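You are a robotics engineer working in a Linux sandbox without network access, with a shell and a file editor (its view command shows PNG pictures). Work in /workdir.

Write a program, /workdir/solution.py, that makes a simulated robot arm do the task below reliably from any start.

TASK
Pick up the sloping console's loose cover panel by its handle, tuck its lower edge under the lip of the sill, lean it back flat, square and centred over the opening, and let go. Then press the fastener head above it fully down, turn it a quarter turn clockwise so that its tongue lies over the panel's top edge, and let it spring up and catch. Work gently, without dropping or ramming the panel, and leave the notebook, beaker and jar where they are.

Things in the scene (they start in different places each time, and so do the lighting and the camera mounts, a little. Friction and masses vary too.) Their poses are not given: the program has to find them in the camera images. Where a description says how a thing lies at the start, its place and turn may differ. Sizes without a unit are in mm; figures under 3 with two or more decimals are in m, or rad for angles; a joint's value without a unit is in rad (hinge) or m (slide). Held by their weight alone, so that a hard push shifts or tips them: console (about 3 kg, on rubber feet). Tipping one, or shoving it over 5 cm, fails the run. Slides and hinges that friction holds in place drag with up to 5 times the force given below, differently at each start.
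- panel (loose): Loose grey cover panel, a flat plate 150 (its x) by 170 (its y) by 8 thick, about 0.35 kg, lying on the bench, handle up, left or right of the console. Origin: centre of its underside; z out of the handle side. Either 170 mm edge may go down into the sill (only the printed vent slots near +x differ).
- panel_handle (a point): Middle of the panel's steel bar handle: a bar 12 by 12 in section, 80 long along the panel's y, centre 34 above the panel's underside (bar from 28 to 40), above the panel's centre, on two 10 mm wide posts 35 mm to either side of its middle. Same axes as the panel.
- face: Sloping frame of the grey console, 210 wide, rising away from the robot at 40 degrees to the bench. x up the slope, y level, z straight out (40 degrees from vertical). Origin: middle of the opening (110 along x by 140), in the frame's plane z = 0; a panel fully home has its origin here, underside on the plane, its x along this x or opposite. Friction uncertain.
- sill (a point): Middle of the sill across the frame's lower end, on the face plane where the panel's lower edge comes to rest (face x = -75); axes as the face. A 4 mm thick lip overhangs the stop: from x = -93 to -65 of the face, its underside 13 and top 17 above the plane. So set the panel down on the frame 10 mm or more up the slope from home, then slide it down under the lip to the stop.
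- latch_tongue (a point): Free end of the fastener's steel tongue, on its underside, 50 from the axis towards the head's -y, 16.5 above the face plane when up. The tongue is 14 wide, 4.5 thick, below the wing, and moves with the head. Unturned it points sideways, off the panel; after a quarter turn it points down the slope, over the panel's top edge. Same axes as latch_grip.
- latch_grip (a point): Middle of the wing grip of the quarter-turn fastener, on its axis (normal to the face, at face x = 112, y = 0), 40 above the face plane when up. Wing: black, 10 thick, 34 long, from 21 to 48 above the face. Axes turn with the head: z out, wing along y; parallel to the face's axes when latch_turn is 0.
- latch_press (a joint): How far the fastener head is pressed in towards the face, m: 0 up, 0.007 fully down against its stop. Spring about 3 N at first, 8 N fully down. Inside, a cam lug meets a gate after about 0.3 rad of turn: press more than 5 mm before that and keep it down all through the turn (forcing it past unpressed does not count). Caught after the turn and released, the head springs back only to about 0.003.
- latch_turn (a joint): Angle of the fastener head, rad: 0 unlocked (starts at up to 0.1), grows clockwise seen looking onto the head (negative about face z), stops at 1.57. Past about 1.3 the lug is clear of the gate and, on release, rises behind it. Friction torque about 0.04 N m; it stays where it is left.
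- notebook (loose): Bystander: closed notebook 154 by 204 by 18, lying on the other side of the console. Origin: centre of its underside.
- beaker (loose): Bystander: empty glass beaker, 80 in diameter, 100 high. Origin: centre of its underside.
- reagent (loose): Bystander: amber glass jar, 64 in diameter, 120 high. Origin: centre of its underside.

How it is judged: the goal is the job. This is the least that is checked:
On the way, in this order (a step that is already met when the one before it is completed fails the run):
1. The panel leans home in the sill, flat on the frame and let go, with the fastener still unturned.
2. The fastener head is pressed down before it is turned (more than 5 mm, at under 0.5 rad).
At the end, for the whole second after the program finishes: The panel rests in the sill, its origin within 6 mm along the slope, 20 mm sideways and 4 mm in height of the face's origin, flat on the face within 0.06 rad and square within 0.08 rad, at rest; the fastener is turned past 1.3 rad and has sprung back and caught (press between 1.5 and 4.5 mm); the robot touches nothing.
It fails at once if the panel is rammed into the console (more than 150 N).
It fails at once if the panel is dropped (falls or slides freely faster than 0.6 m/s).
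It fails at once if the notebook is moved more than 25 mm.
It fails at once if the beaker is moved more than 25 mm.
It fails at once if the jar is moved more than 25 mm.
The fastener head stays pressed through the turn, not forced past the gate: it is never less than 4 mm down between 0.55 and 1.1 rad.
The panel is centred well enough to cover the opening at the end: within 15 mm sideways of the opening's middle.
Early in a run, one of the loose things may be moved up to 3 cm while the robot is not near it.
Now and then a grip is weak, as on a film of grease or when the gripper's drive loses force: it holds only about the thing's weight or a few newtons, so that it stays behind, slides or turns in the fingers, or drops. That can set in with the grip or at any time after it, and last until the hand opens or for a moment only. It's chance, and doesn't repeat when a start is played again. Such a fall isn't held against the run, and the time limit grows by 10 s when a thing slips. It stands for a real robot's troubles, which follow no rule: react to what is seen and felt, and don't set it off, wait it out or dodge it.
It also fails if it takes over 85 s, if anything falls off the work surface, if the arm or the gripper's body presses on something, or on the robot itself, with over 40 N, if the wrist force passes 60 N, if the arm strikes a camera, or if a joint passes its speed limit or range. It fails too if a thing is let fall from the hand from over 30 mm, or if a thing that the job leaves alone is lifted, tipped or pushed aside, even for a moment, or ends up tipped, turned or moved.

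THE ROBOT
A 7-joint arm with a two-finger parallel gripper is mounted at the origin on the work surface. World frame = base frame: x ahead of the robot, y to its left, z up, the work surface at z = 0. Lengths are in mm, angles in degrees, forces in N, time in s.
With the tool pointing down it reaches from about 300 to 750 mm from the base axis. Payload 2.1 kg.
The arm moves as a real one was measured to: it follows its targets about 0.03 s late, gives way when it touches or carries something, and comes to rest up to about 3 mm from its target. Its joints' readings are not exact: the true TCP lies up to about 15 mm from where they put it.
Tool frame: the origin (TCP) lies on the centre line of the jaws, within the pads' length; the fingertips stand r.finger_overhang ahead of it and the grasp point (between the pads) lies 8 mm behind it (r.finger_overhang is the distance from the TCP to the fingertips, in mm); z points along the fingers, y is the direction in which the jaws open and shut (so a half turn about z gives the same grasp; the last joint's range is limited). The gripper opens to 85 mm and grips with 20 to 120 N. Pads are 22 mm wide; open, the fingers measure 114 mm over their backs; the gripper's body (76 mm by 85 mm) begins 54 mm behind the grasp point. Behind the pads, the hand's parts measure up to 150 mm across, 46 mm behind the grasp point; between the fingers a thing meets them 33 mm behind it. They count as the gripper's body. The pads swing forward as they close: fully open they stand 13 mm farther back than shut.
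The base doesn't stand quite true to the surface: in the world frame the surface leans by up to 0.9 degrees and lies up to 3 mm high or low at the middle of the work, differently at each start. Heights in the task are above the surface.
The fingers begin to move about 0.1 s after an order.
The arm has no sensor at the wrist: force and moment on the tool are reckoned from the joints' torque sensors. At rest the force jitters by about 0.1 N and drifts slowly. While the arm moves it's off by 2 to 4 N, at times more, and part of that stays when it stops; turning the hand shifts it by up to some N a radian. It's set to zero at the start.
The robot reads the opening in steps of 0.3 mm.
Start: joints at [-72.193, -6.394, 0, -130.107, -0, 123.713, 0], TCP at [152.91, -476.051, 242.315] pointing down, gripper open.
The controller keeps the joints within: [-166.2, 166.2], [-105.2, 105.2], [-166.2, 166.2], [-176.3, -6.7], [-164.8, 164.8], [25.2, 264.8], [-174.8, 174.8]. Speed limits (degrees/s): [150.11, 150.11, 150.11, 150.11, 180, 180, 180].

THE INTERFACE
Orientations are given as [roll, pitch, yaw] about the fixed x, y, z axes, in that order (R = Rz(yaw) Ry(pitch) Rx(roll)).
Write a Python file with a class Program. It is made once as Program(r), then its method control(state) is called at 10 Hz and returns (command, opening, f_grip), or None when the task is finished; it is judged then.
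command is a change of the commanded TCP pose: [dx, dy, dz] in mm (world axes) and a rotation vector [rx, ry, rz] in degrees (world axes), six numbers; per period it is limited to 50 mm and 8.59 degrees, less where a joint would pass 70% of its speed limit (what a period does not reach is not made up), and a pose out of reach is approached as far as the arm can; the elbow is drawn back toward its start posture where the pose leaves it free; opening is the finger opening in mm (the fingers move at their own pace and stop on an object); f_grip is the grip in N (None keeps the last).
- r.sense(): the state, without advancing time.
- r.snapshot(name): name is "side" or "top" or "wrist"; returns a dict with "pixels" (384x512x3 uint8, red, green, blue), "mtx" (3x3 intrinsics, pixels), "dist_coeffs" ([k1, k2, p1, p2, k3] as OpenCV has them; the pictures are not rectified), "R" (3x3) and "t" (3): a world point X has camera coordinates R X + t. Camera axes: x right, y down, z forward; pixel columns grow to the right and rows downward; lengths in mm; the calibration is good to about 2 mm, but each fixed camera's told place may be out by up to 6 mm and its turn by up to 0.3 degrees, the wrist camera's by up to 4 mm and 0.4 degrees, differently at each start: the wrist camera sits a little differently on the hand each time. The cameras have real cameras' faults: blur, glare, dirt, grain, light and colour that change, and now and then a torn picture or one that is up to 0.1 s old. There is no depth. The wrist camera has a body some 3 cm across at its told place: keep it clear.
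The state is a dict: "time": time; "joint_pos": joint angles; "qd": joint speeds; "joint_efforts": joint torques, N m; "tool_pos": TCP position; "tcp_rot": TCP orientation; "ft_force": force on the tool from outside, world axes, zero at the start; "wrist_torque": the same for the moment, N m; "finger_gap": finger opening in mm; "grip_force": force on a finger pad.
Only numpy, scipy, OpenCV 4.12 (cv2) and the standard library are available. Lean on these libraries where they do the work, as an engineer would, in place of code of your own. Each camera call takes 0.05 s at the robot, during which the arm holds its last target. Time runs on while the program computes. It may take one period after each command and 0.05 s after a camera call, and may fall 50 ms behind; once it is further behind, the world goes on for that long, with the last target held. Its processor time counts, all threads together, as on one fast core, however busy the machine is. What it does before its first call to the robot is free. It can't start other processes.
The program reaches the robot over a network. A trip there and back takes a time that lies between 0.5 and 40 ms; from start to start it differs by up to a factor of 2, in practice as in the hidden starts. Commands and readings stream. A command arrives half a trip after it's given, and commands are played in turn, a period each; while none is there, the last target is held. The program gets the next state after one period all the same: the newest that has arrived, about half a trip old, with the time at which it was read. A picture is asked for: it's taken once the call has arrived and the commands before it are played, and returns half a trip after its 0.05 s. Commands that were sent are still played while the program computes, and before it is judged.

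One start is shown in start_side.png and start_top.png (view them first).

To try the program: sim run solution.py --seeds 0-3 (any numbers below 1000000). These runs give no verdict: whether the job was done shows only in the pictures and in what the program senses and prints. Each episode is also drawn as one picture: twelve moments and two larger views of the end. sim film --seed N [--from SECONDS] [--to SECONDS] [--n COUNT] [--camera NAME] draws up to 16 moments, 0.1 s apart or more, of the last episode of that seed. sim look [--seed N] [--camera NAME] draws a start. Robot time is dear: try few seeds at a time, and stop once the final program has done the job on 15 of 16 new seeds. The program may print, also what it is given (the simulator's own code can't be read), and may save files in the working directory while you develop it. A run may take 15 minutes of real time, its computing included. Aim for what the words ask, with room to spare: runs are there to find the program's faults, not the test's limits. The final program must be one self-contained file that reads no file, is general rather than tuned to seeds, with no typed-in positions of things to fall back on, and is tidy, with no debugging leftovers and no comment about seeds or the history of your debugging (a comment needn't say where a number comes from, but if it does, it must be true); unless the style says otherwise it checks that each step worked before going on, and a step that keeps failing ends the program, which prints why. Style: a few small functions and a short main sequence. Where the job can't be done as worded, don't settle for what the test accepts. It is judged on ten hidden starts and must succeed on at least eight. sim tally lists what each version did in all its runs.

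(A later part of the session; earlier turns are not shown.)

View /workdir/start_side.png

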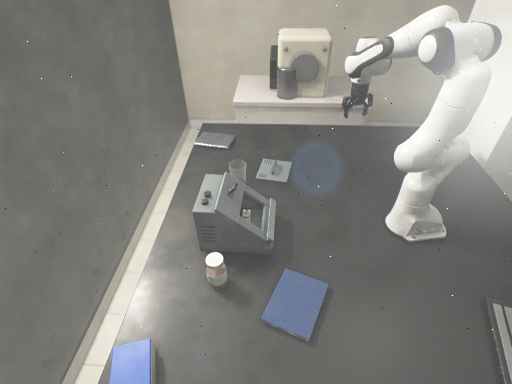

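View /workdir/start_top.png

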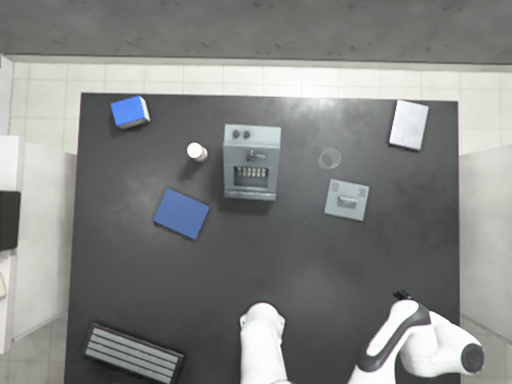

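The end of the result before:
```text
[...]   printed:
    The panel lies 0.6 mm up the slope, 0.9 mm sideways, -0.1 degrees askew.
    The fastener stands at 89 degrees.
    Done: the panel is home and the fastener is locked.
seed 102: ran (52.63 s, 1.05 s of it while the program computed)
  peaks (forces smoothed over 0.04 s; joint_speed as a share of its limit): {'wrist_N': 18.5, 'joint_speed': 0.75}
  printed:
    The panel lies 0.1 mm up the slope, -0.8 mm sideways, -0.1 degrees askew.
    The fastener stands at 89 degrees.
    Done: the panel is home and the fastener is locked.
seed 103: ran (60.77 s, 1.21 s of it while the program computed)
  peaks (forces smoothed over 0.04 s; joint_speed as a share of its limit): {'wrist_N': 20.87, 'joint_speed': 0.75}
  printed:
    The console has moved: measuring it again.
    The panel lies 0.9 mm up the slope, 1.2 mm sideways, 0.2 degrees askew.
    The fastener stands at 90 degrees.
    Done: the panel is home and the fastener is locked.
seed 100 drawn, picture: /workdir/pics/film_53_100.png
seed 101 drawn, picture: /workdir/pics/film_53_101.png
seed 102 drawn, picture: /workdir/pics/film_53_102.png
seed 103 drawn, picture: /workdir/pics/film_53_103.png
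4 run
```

```bash
cd /workdir; cat > fin.py <<'E'
import sys,glob,cv2,numpy as np
rows=[]
for s in sys.argv[1:]:
    f=max(glob.glob(f'pics/film_*_{s}.png'),key=lambda p:int(p.split('_')[1]));im=cv2.imread(f)
    side=np.vstack([im[:225,:300],im[450:675,900:]])
    r=np.hstack([im[675:1125],side]);cv2.putText(r,s,(10,60),0,1.2,(0,0,255),3);rows.append(r)
cv2.imwrite('m.png',np.vstack(rows))
E
python3 fin.py 100 101 102 103
```

View /workdir/m.png

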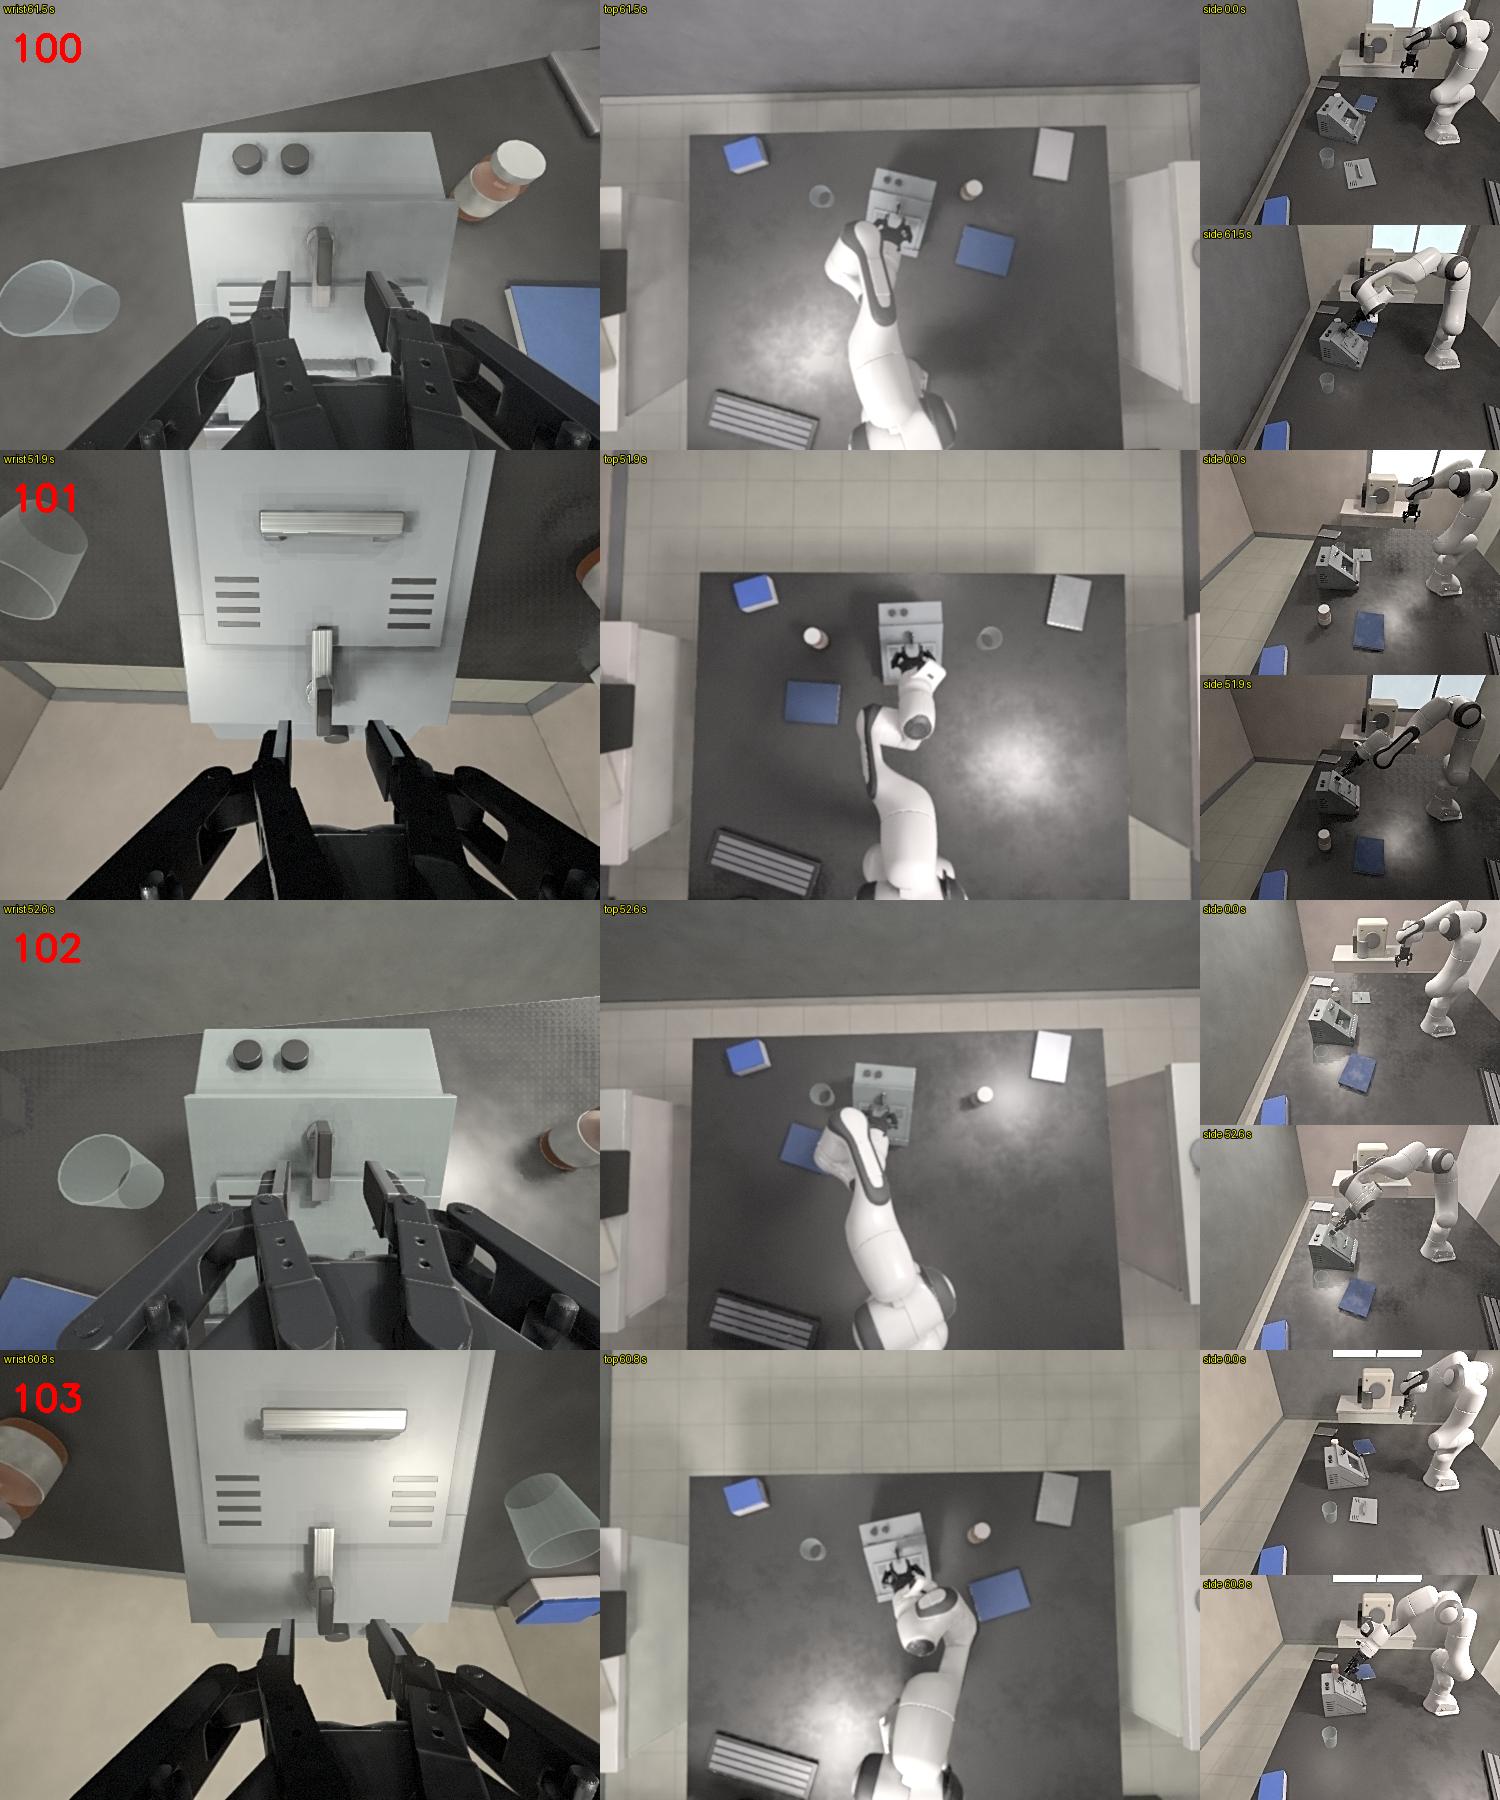

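```bash
cd /workdir; sim run solution.py --seeds 104-107 | grep -v drawn; python3 fin.py 104 105 106 107
```

View /workdir/m.png

```text
seed 104: ran (62.88 s, 1.22 s of it while the program computed)
  peaks (forces smoothed over 0.04 s; joint_speed as a share of its limit): {'wrist_N': 19.51, 'joint_speed': 0.74}
  printed:
    The console has moved: measuring it again.
    The panel lies 0.7 mm up the slope, -2.2 mm sideways, -0.0 degrees askew.
    The fastener stands at 88 degrees.
    Done: the panel is home and the fastener is locked.
seed 105: ran (51.6 s, 0.75 s of it while the program computed)
  peaks (forces smoothed over 0.04 s; joint_speed as a share of its limit): {'wrist_N': 19.42, 'joint_speed': 0.76}
  printed:
    The panel lies 0.1 mm up the slope, -1.1 mm sideways, 0.1 degrees askew.
    The fastener stands at 85 degrees.
    Done: the panel is home and the fastener is locked.
seed 106: ran (63.74 s, 1.32 s of it while the program computed)
  peaks (forces smoothed over 0.04 s; joint_speed as a share of its limit): {'wrist_N': 19.5, 'joint_speed': 0.76}
  printed:
    The console has moved: measuring it again.
    The panel lies 0.4 mm up the slope, 0.7 mm sideways, 0.0 degrees askew.
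    The fastener stands at 90 degrees.
    Done: the panel is home and the fastener is locked.
seed 107: ran (52.66 s, 1.08 s of it while the program computed)
  peaks (forces smoothed over 0.04 s; joint_speed as a share of its limit): {'wrist_N': 19.22, 'joint_speed': 0.75}
  printed:
    The panel lies 0.5 mm up the slope, 2.1 mm sideways, 0.0 degrees askew.
    The fastener stands at 89 degrees.
    Done: the panel is home and the fastener is locked.
4 run
```

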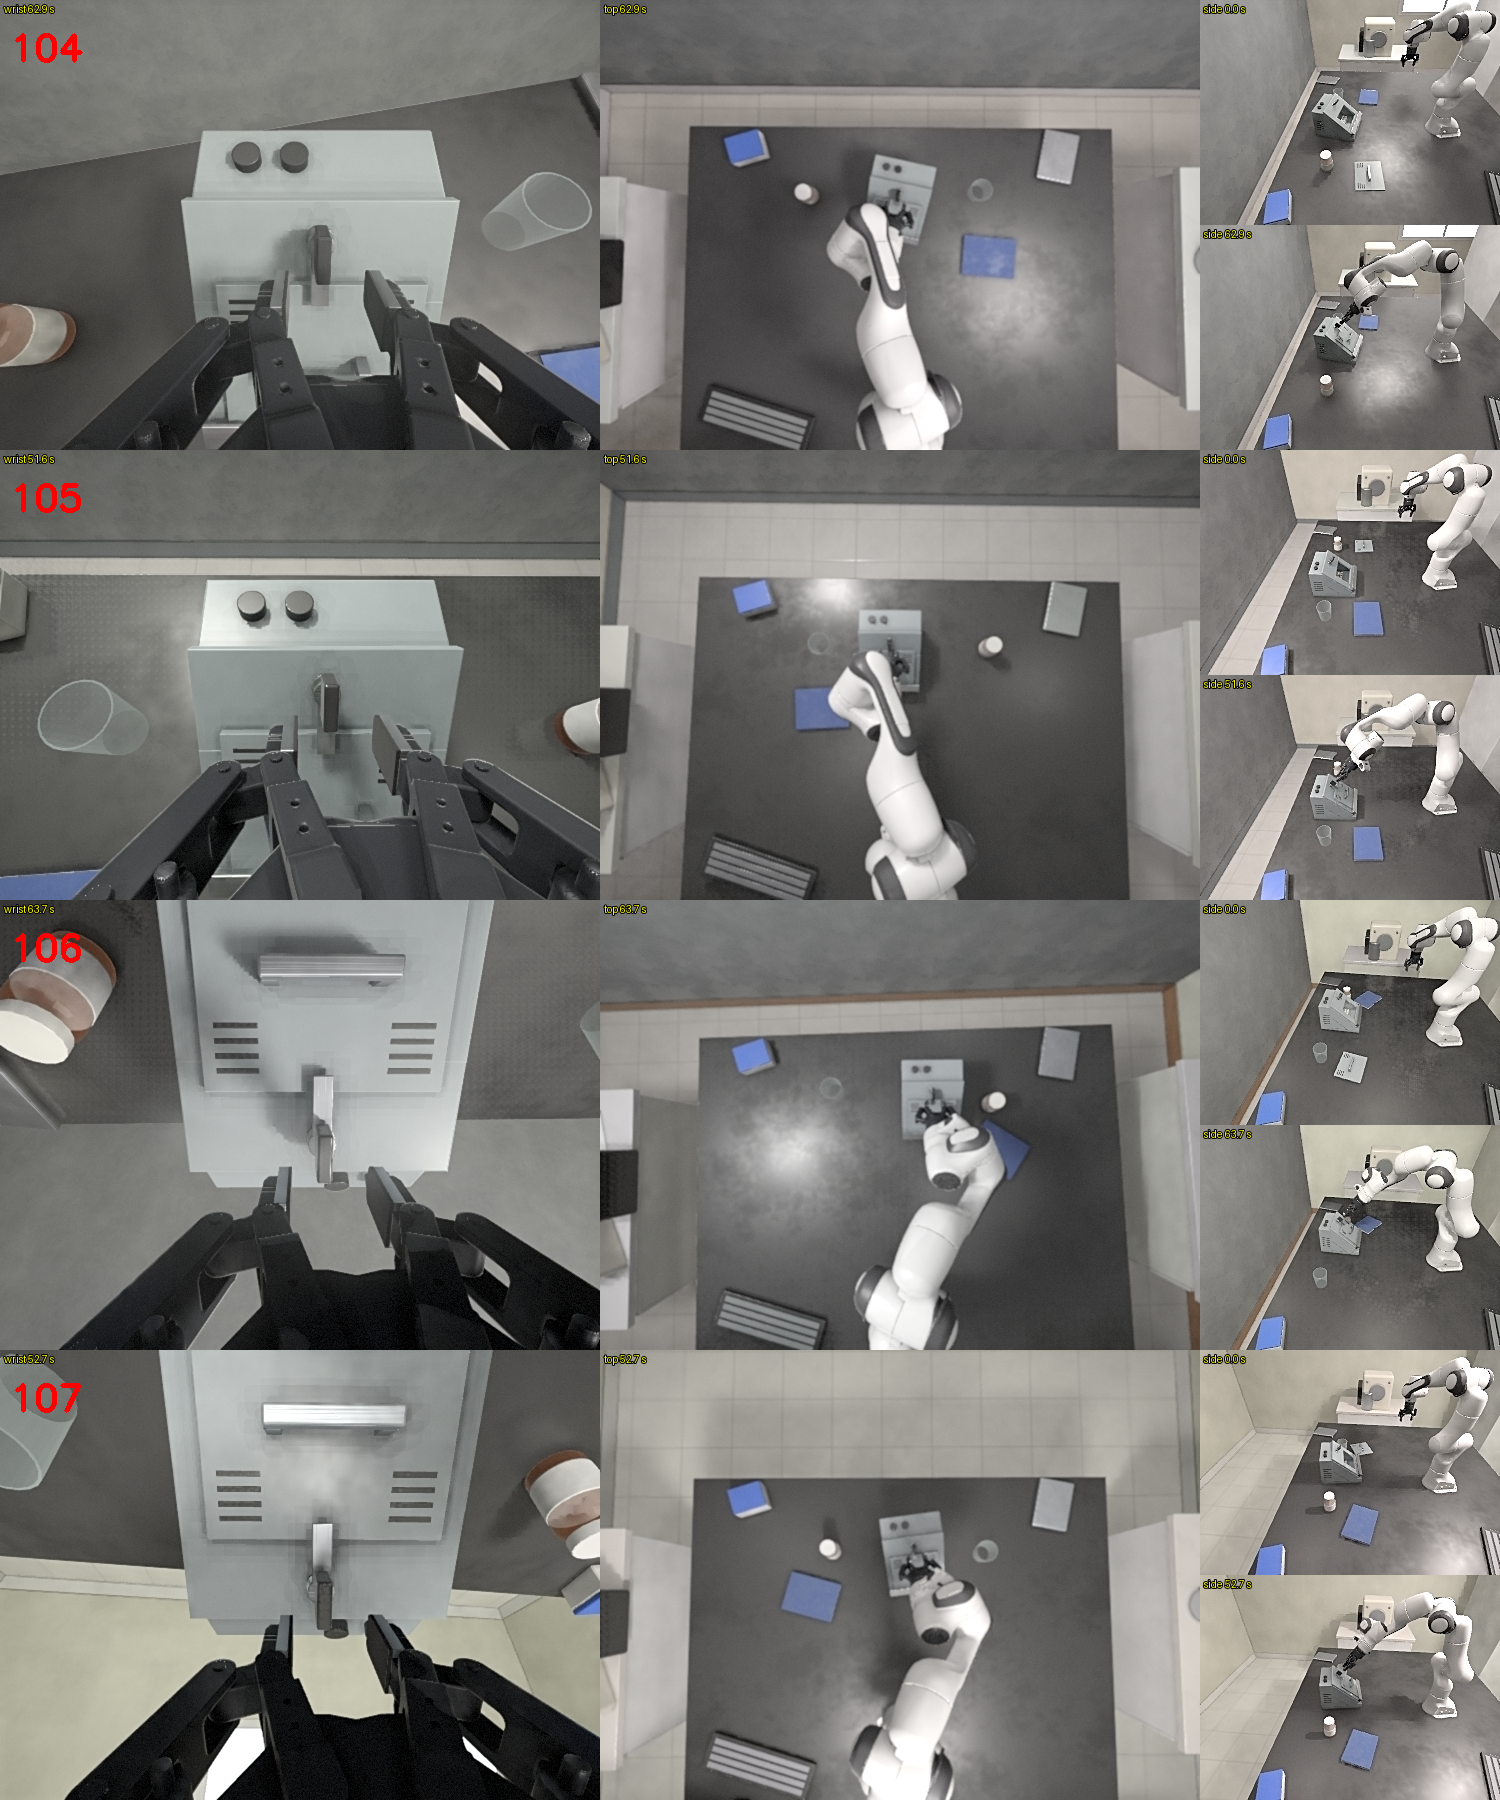

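```bash
cd /workdir; for s in 104 106 100 103; do sim film --seed $s --from 0 --to 15 --n 16 --camera side; done; ls -t pics | head -4
```

```text
picture: /workdir/pics/part_3_104.png
picture: /workdir/pics/part_4_106.png
picture: /workdir/pics/part_5_100.png
picture: /workdir/pics/part_6_103.png
part_6_103.png
part_5_100.png
part_4_106.png
part_3_104.png
```

```bash
cd /workdir; python3 -c "
import cv2;print(cv2.imread('pics/part_3_104.png').shape)"
```

View /workdir/pics/part_3_104.png

```text
(900, 1200, 3)
```

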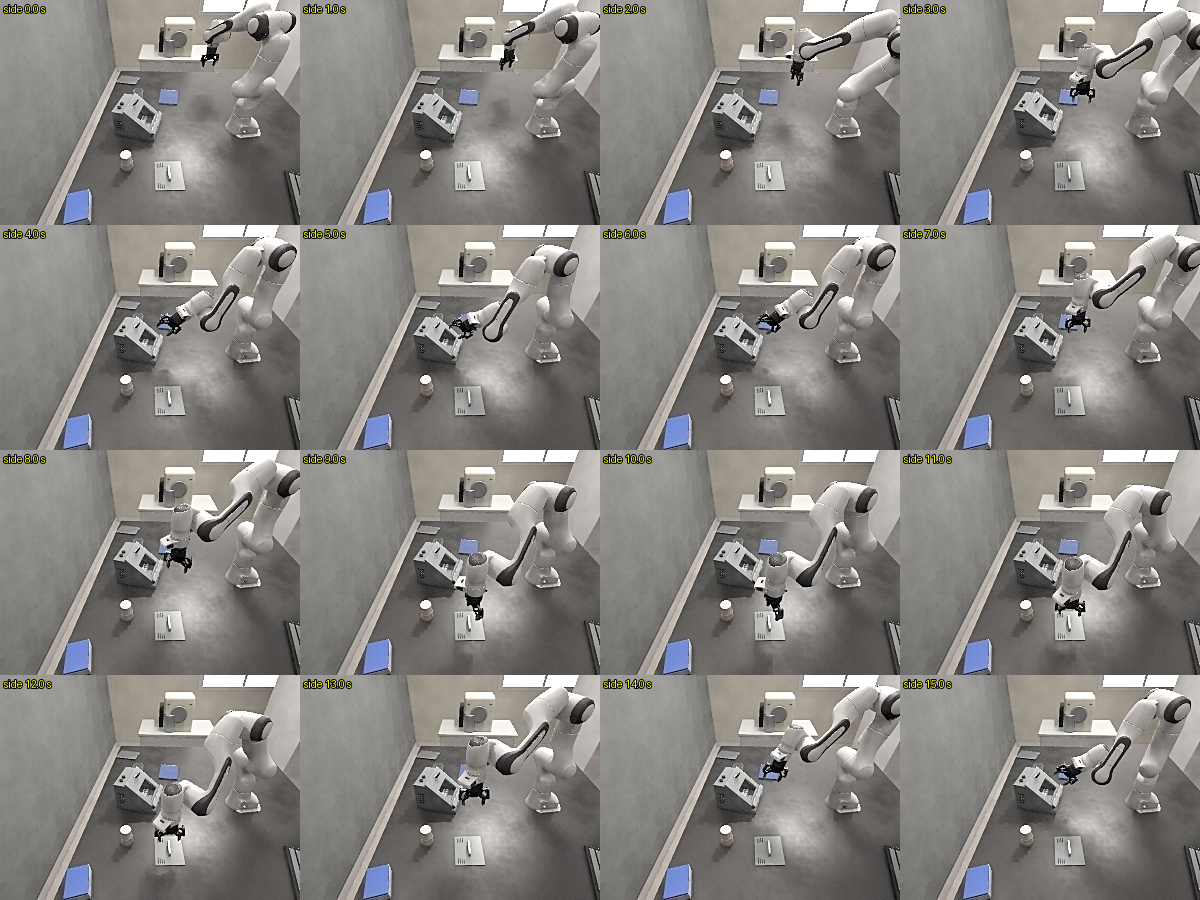

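```bash
cd /workdir; python3 - <<'E'
import cv2,numpy as np
for f,box in (('part_3_104',(112,100,140,140)),('part_4_106',(116,95,140,135)),('part_5_100',(114,100,140,145)),('part_6_103',(122,100,146,140))):
    im=cv2.imread(f'pics/{f}.png',0)
    fr=[cv2.resize(im[r*225:(r+1)*225,c*300:(c+1)*300],None,fx=4,fy=4,interpolation=cv2.INTER_CUBIC) for r in range(4) for c in range(4)]
    x0,y0,x1,y1=np.array(box)*4;t=fr[0][y0:y1,x0:x1]
    o=[]
    for g in fr:
        m=cv2.matchTemplate(g[y0-40:y1+40,x0-40:x1+40],t,cv2.TM_CCOEFF_NORMED);_,v,_,l=cv2.minMaxLoc(m);o.append('(%.1f,%.1f)'%((l[0]-40)/4,(l[1]-40)/4))
    print(f,*o)
E
```

```text
part_3_104 (0.0,0.0) (0.0,0.0) (0.0,0.0) (1.8,-2.0) (1.8,-2.0) (1.8,-2.0) (1.8,-2.0) (1.8,-2.0) (1.8,-2.0) (1.8,-2.0) (1.8,-2.0) (1.8,-2.0) (1.8,-2.0) (1.8,-2.0) (1.8,-2.0) (1.8,-2.0)
part_4_106 (0.0,0.0) (0.0,0.0) (0.0,0.0) (0.0,0.0) (0.0,0.0) (0.0,-2.2) (0.0,-2.2) (0.0,-2.2) (0.0,-2.2) (0.0,-2.2) (0.0,-2.2) (0.0,-2.2) (0.0,-2.2) (0.0,-2.2) (0.0,-2.2) (0.0,-2.2)
part_5_100 (0.0,0.0) (0.0,0.0) (2.8,1.0) (2.8,1.0) (2.8,1.0) (2.8,1.0) (2.8,1.0) (2.8,1.0) (2.8,1.0) (2.8,0.8) (2.8,1.0) (2.5,1.0) (2.8,1.0) (2.8,0.8) (2.8,1.0) (2.8,1.0)
part_6_103 (0.0,0.0) (0.0,0.0) (0.0,0.0) (-3.0,2.0) (-3.0,2.0) (-3.0,2.0) (-3.0,2.0) (-3.0,2.0) (-3.0,2.0) (-3.0,2.0) (-3.2,2.2) (-3.2,2.0) (-3.2,2.0) (-3.2,2.0) (-3.2,2.0) (-3.0,2.2)
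```

```bash
cd /workdir; sim film --seed 106 --from 3.9 --to 5.4 --n 16 --camera side; python3 - <<'E'
import cv2,numpy as np,glob,os
f=max(glob.glob('pics/part_*_106.png'),key=os.path.getmtime);im=cv2.imread(f)
fr=[cv2.resize(im[r*225:(r+1)*225,c*300:(c+1)*300],None,fx=4,fy=4,interpolation=cv2.INTER_CUBIC) for r in range(4) for c in range(4)]
x0,y0,x1,y1=np.array((116,95,140,135))*4;t=fr[0][y0:y1,x0:x1];out=[]
for i,g in enumerate(fr):
    _,v,_,l=cv2.minMaxLoc(cv2.matchTemplate(g[y0-40:y1+40,x0-40:x1+40],t,cv2.TM_CCOEFF_NORMED))
    c=g[260:580,420:820].copy();cv2.putText(c,'%.1f s shift %.1f'%(3.9+i*.1,(l[1]-40)/4),(5,25),0,.8,(0,255,255),2);out.append(c)
cv2.imwrite('n.png',np.vstack([np.hstack(out[i:i+4]) for i in range(0,16,4)]))
E
```

View /workdir/n.png

```bash
cd /workdir; sim run solution.py --seeds 108-111 | grep -v drawn; python3 fin.py 108 109 110 111
```

View /workdir/m.png

```text
picture: /workdir/pics/part_7_106.png
```

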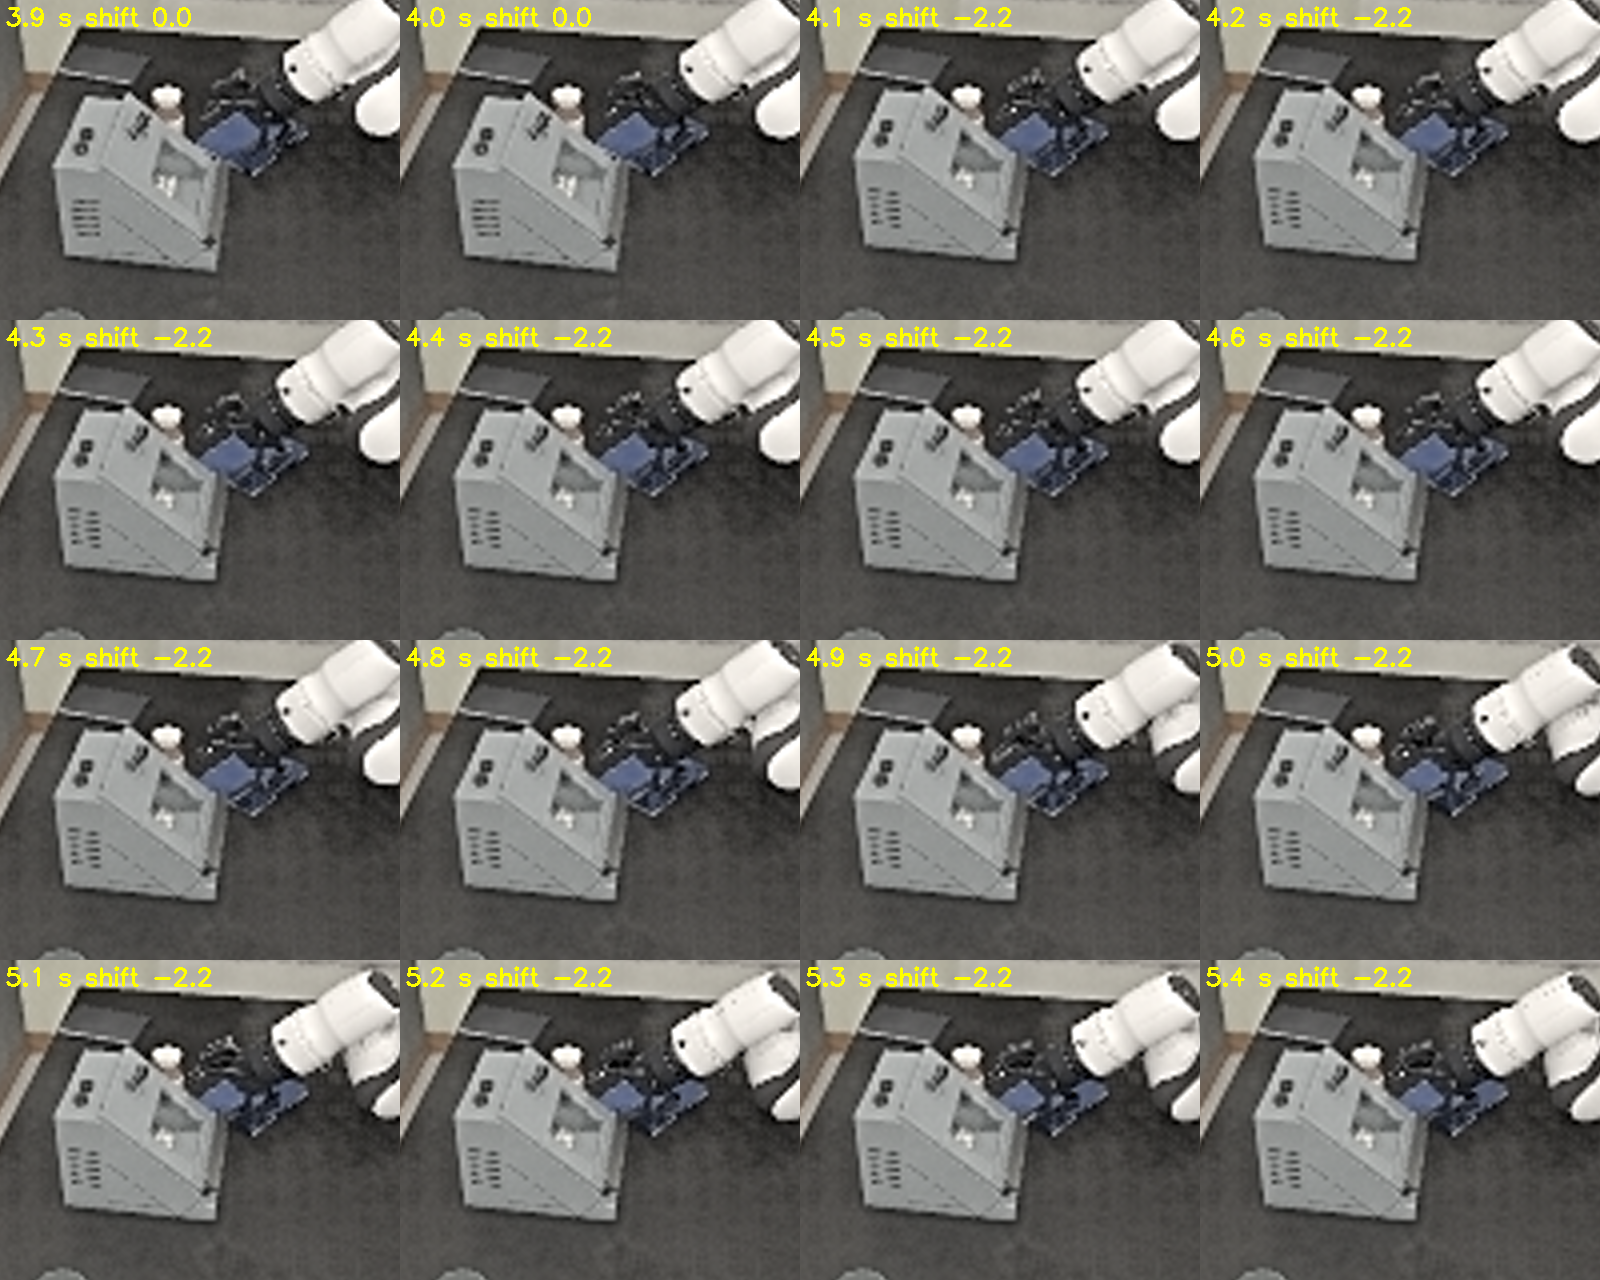

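```text
seed 108: ran (62.49 s, 1.68 s of it while the program computed)
  peaks (forces smoothed over 0.04 s; joint_speed as a share of its limit): {'wrist_N': 20.03, 'joint_speed': 0.75}
  printed:
    The console has moved: measuring it again.
    The panel lies -0.3 mm up the slope, -0.9 mm sideways, 0.0 degrees askew.
    The fastener stands at 86 degrees.
    Done: the panel is home and the fastener is locked.
seed 109: ran (51.35 s, 0.93 s of it while the program computed)
  peaks (forces smoothed over 0.04 s; joint_speed as a share of its limit): {'wrist_N': 22.47, 'joint_speed': 0.73}
  printed:
    The panel lies 0.7 mm up the slope, -0.7 mm sideways, -0.1 degrees askew.
    The fastener stands at 90 degrees.
    Done: the panel is home and the fastener is locked.
seed 110: ran (63.79 s, 1.48 s of it while the program computed)
  peaks (forces smoothed over 0.04 s; joint_speed as a share of its limit): {'wrist_N': 20.16, 'joint_speed': 0.75}
  printed:
    The console has moved: measuring it again.
    The panel lies 0.3 mm up the slope, 1.0 mm sideways, -0.0 degrees askew.
    The fastener stands at 90 degrees.
    Done: the panel is home and the fastener is locked.
seed 111: ran (54.17 s, 0.92 s of it while the program computed)
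  peaks (forces smoothed over 0.04 s; joint_speed as a share of its limit): {'wrist_N': 21.35, 'joint_speed': 0.77}
  printed:
    The panel lies 0.7 mm up the slope, 2.5 mm sideways, -0.1 degrees askew.
    The fastener stands at 89 degrees.
    Done: the panel is home and the fastener is locked.
4 run
```

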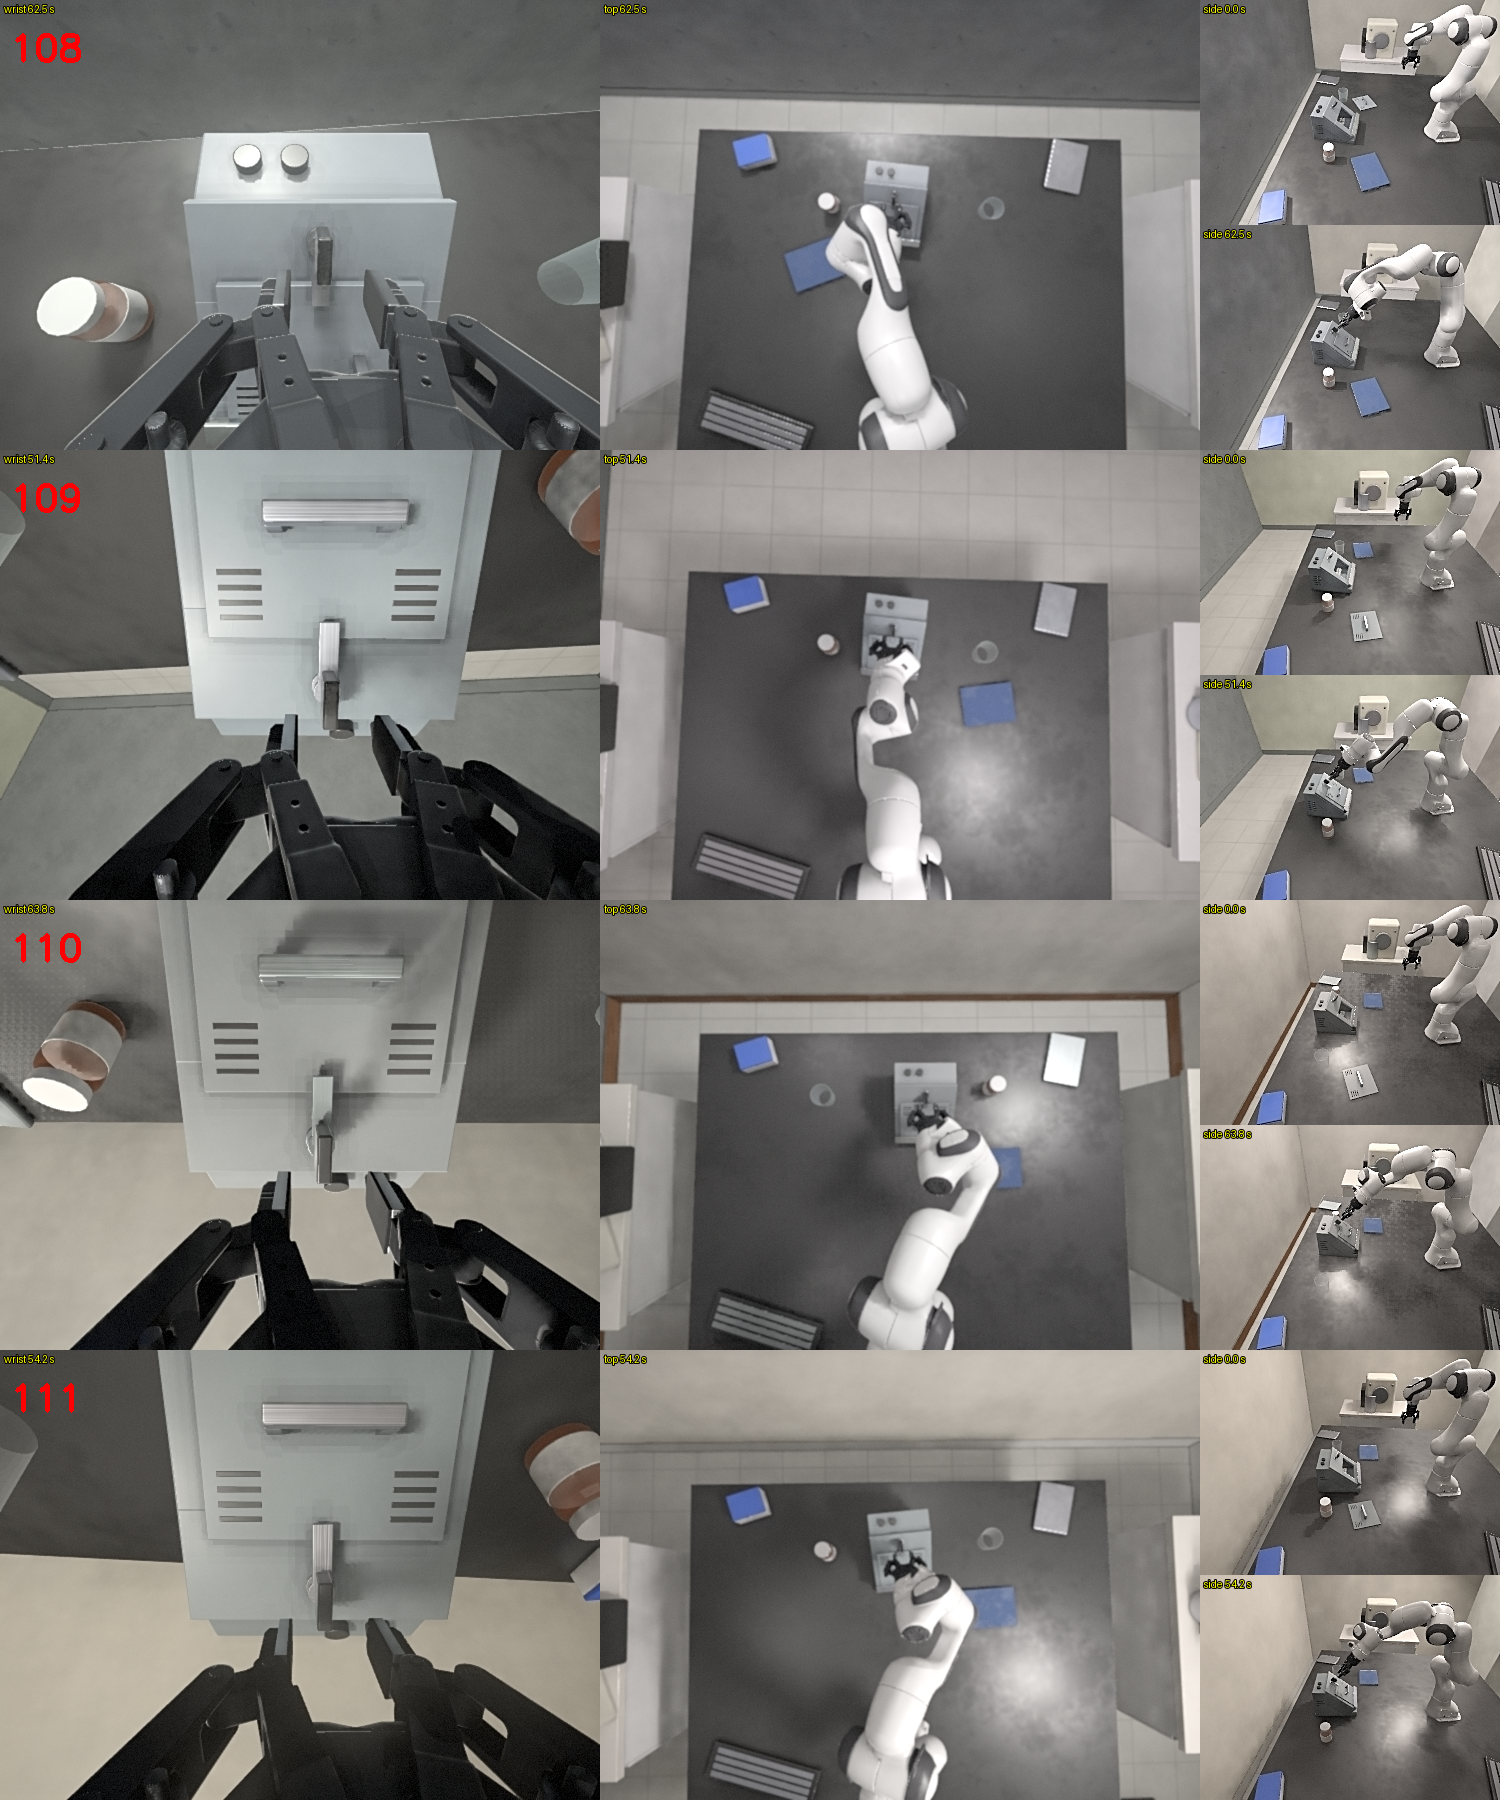

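```bash
cd /workdir; sim run solution.py --seeds 112-115 | grep -v drawn; python3 fin.py 112 113 114 115
```

View /workdir/m.png

```text
seed 112: ran (52.86 s, 1.17 s of it while the program computed)
  peaks (forces smoothed over 0.04 s; joint_speed as a share of its limit): {'wrist_N': 22.78, 'joint_speed': 0.74}
  printed:
    The panel lies -0.0 mm up the slope, -0.6 mm sideways, 0.1 degrees askew.
    The fastener stands at 90 degrees.
    Done: the panel is home and the fastener is locked.
seed 113: ran (53.53 s, 1.2 s of it while the program computed)
  peaks (forces smoothed over 0.04 s; joint_speed as a share of its limit): {'wrist_N': 18.63, 'joint_speed': 0.75}
  printed:
    The panel lies 0.6 mm up the slope, 1.3 mm sideways, 0.0 degrees askew.
    The fastener stands at 89 degrees.
    Done: the panel is home and the fastener is locked.
seed 114: ran (53.0 s, 0.88 s of it while the program computed)
  peaks (forces smoothed over 0.04 s; joint_speed as a share of its limit): {'wrist_N': 19.65, 'joint_speed': 0.77}
  printed:
    The panel lies 0.2 mm up the slope, 0.4 mm sideways, 0.1 degrees askew.
    The fastener stands at 89 degrees.
    Done: the panel is home and the fastener is locked.
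seed 115: ran (54.09 s, 1.13 s of it while the program computed)
  peaks (forces smoothed over 0.04 s; joint_speed as a share of its limit): {'wrist_N': 17.7, 'joint_speed': 0.74}
  printed:
    The panel lies 0.3 mm up the slope, 1.1 mm sideways, 0.0 degrees askew.
    The fastener stands at 89 degrees.
    Done: the panel is home and the fastener is locked.
4 run
```

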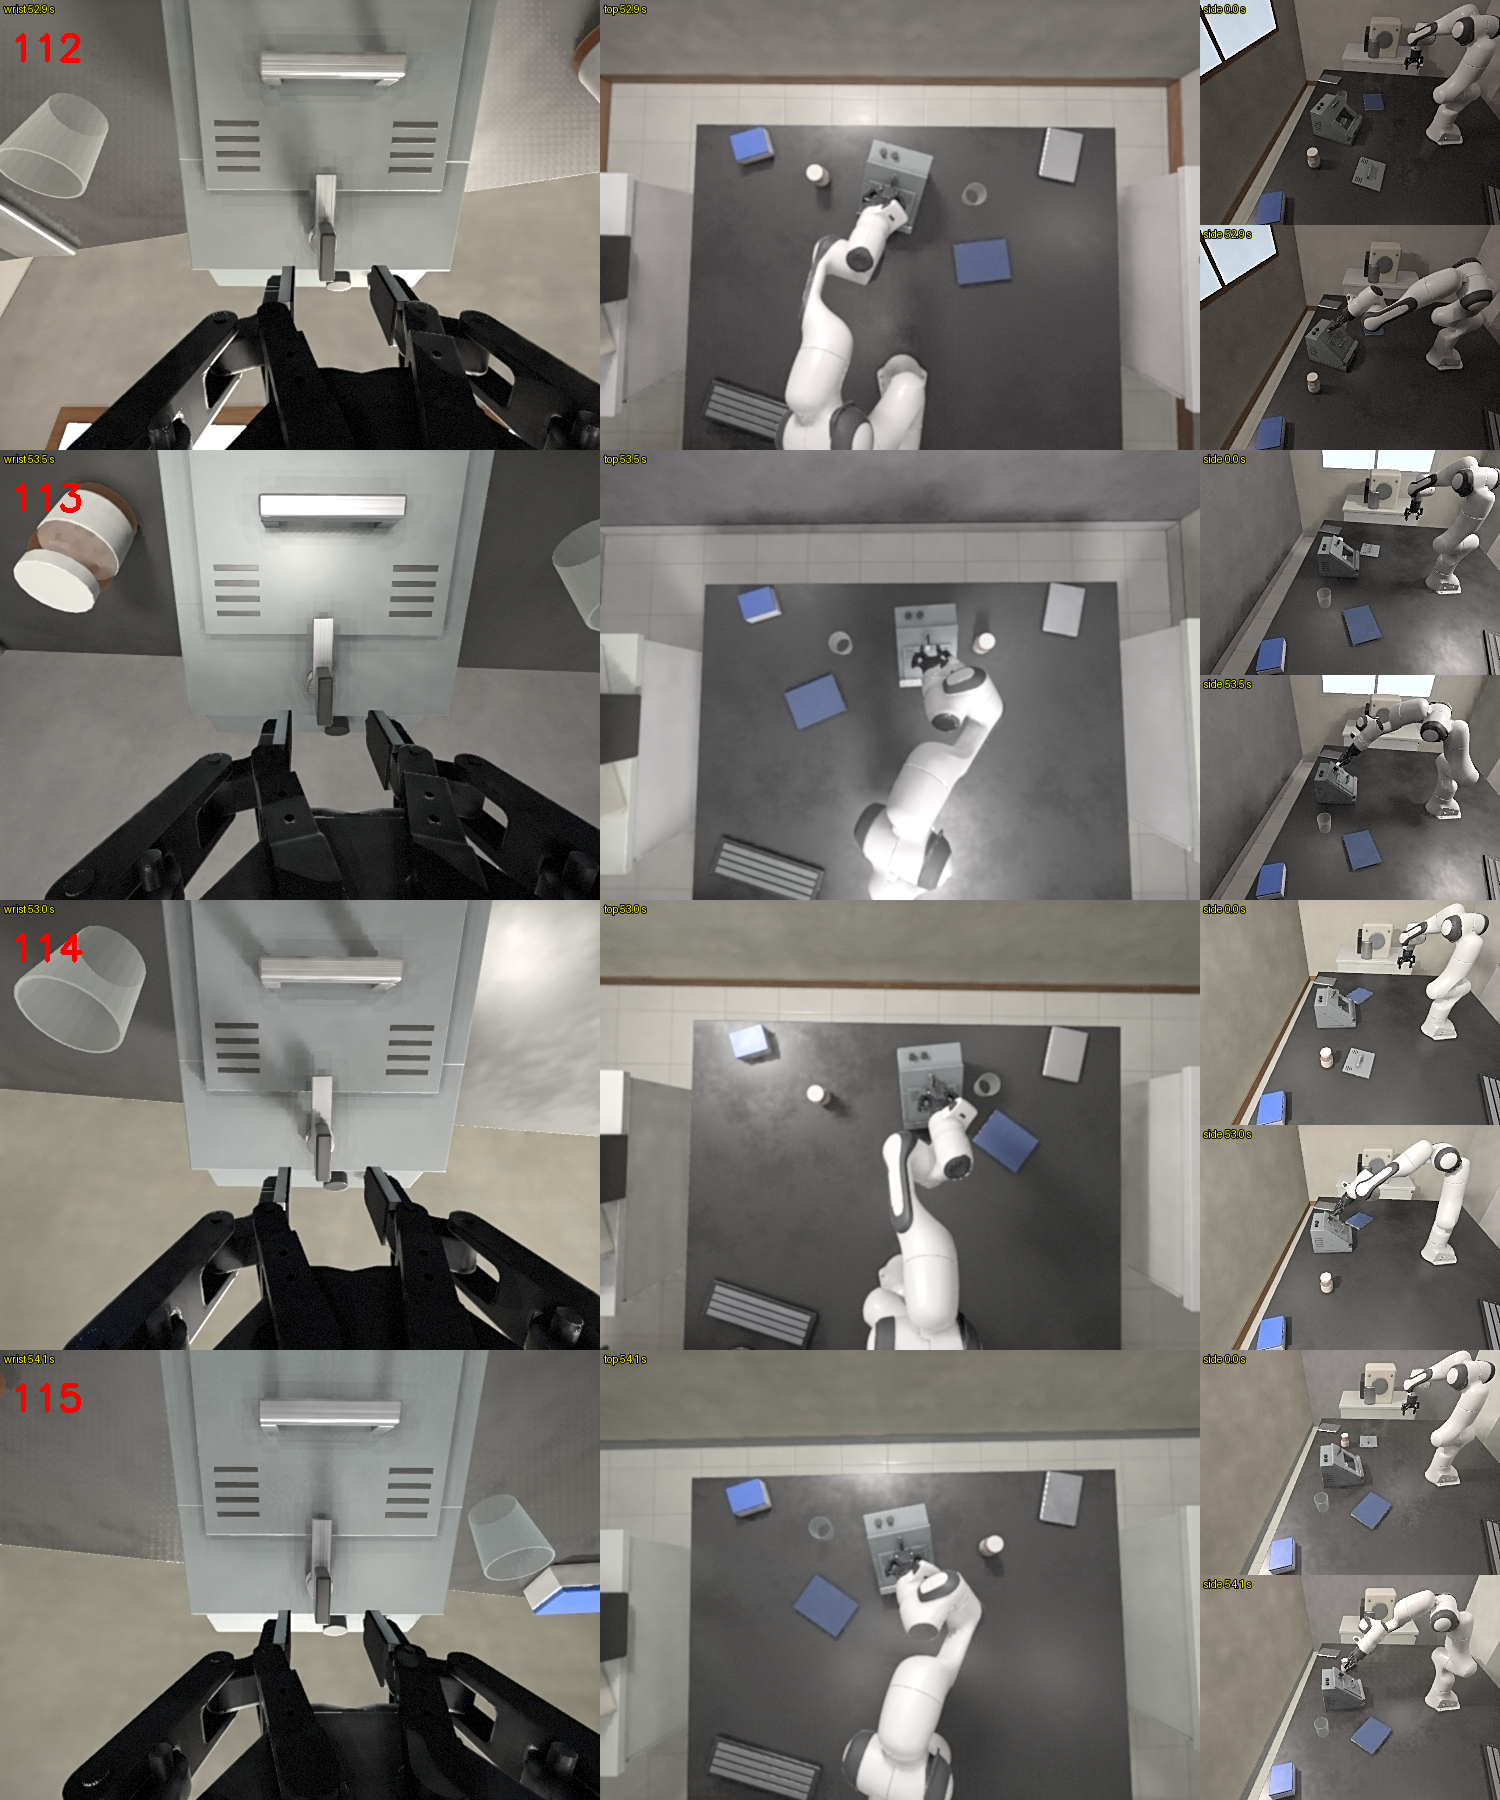

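```bash
cd /workdir; md5sum solution.py; grep -n "^import\|^from\|open(\|seed" solution.py; sim tally
```

```text
2084236fff439bb3e6270337a25bf727  solution.py
7:from contextlib import suppress
9:import cv2
10:import numpy as np
11:from numpy.linalg import inv, norm
12:from scipy import fft
13:from scipy.ndimage import uniform_filter1d
14:from scipy.optimize import least_squares
15:from scipy.spatial.transform import Rotation, Slerp
versions 1-1: 1 runs
version 2, probe1.py: 1 runs, on seeds 1; peak wrist force 2 N, highest fall 0 mm, largest shift of a thing to be left alone 0 mm
version 3, probe0.py: 20 runs, on seeds 0-19; peak wrist force 0 N, highest fall 0 mm, largest shift of a thing to be left alone 0 mm
version 4, dev.py: 2 runs, on seeds 1-2; peak wrist force 7 N, highest fall 0 mm, largest shift of a thing to be left alone 0 mm
version 5, dev.py: 2 runs, on seeds 1-2; peak wrist force 25 N, highest fall 0 mm, largest shift of a thing to be left alone 0 mm
version 6, dev.py: 4 runs, on seeds 2-5; peak wrist force 23 N, highest fall 0 mm, largest shift of a thing to be left alone 0 mm
version 7, dev.py: 4 runs, on seeds 6-9; peak wrist force 26 N, highest fall 32 mm, largest shift of a thing to be left alone 0 mm
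version 8, dev.py: 4 runs, on seeds 10-13; peak wrist force 26 N, highest fall 0 mm, largest shift of a thing to be left alone 0 mm
version 9, dev.py: 4 runs, on seeds 10,14-16; peak wrist force 22 N, highest fall 0 mm, largest shift of a thing to be left alone 0 mm
version 10, dev.py: 4 runs, on seeds 0,17-19; peak wrist force 24 N, highest fall 2 mm, largest shift of a thing to be left alone 0 mm
version 11, dev.py: 1 runs, on seeds 18; peak wrist force 6 N, highest fall 0 mm, largest shift of a thing to be left alone 0 mm
version 12, dev.py: 2 runs, on seeds 0,18; peak wrist force 20 N, highest fall 0 mm, largest shift of a thing to be left alone 0 mm
version 13, solution.py as it stands: 16 runs, on seeds 100-115; peak wrist force 23 N, highest fall 0 mm, largest shift of a thing to be left alone 0 mm
```

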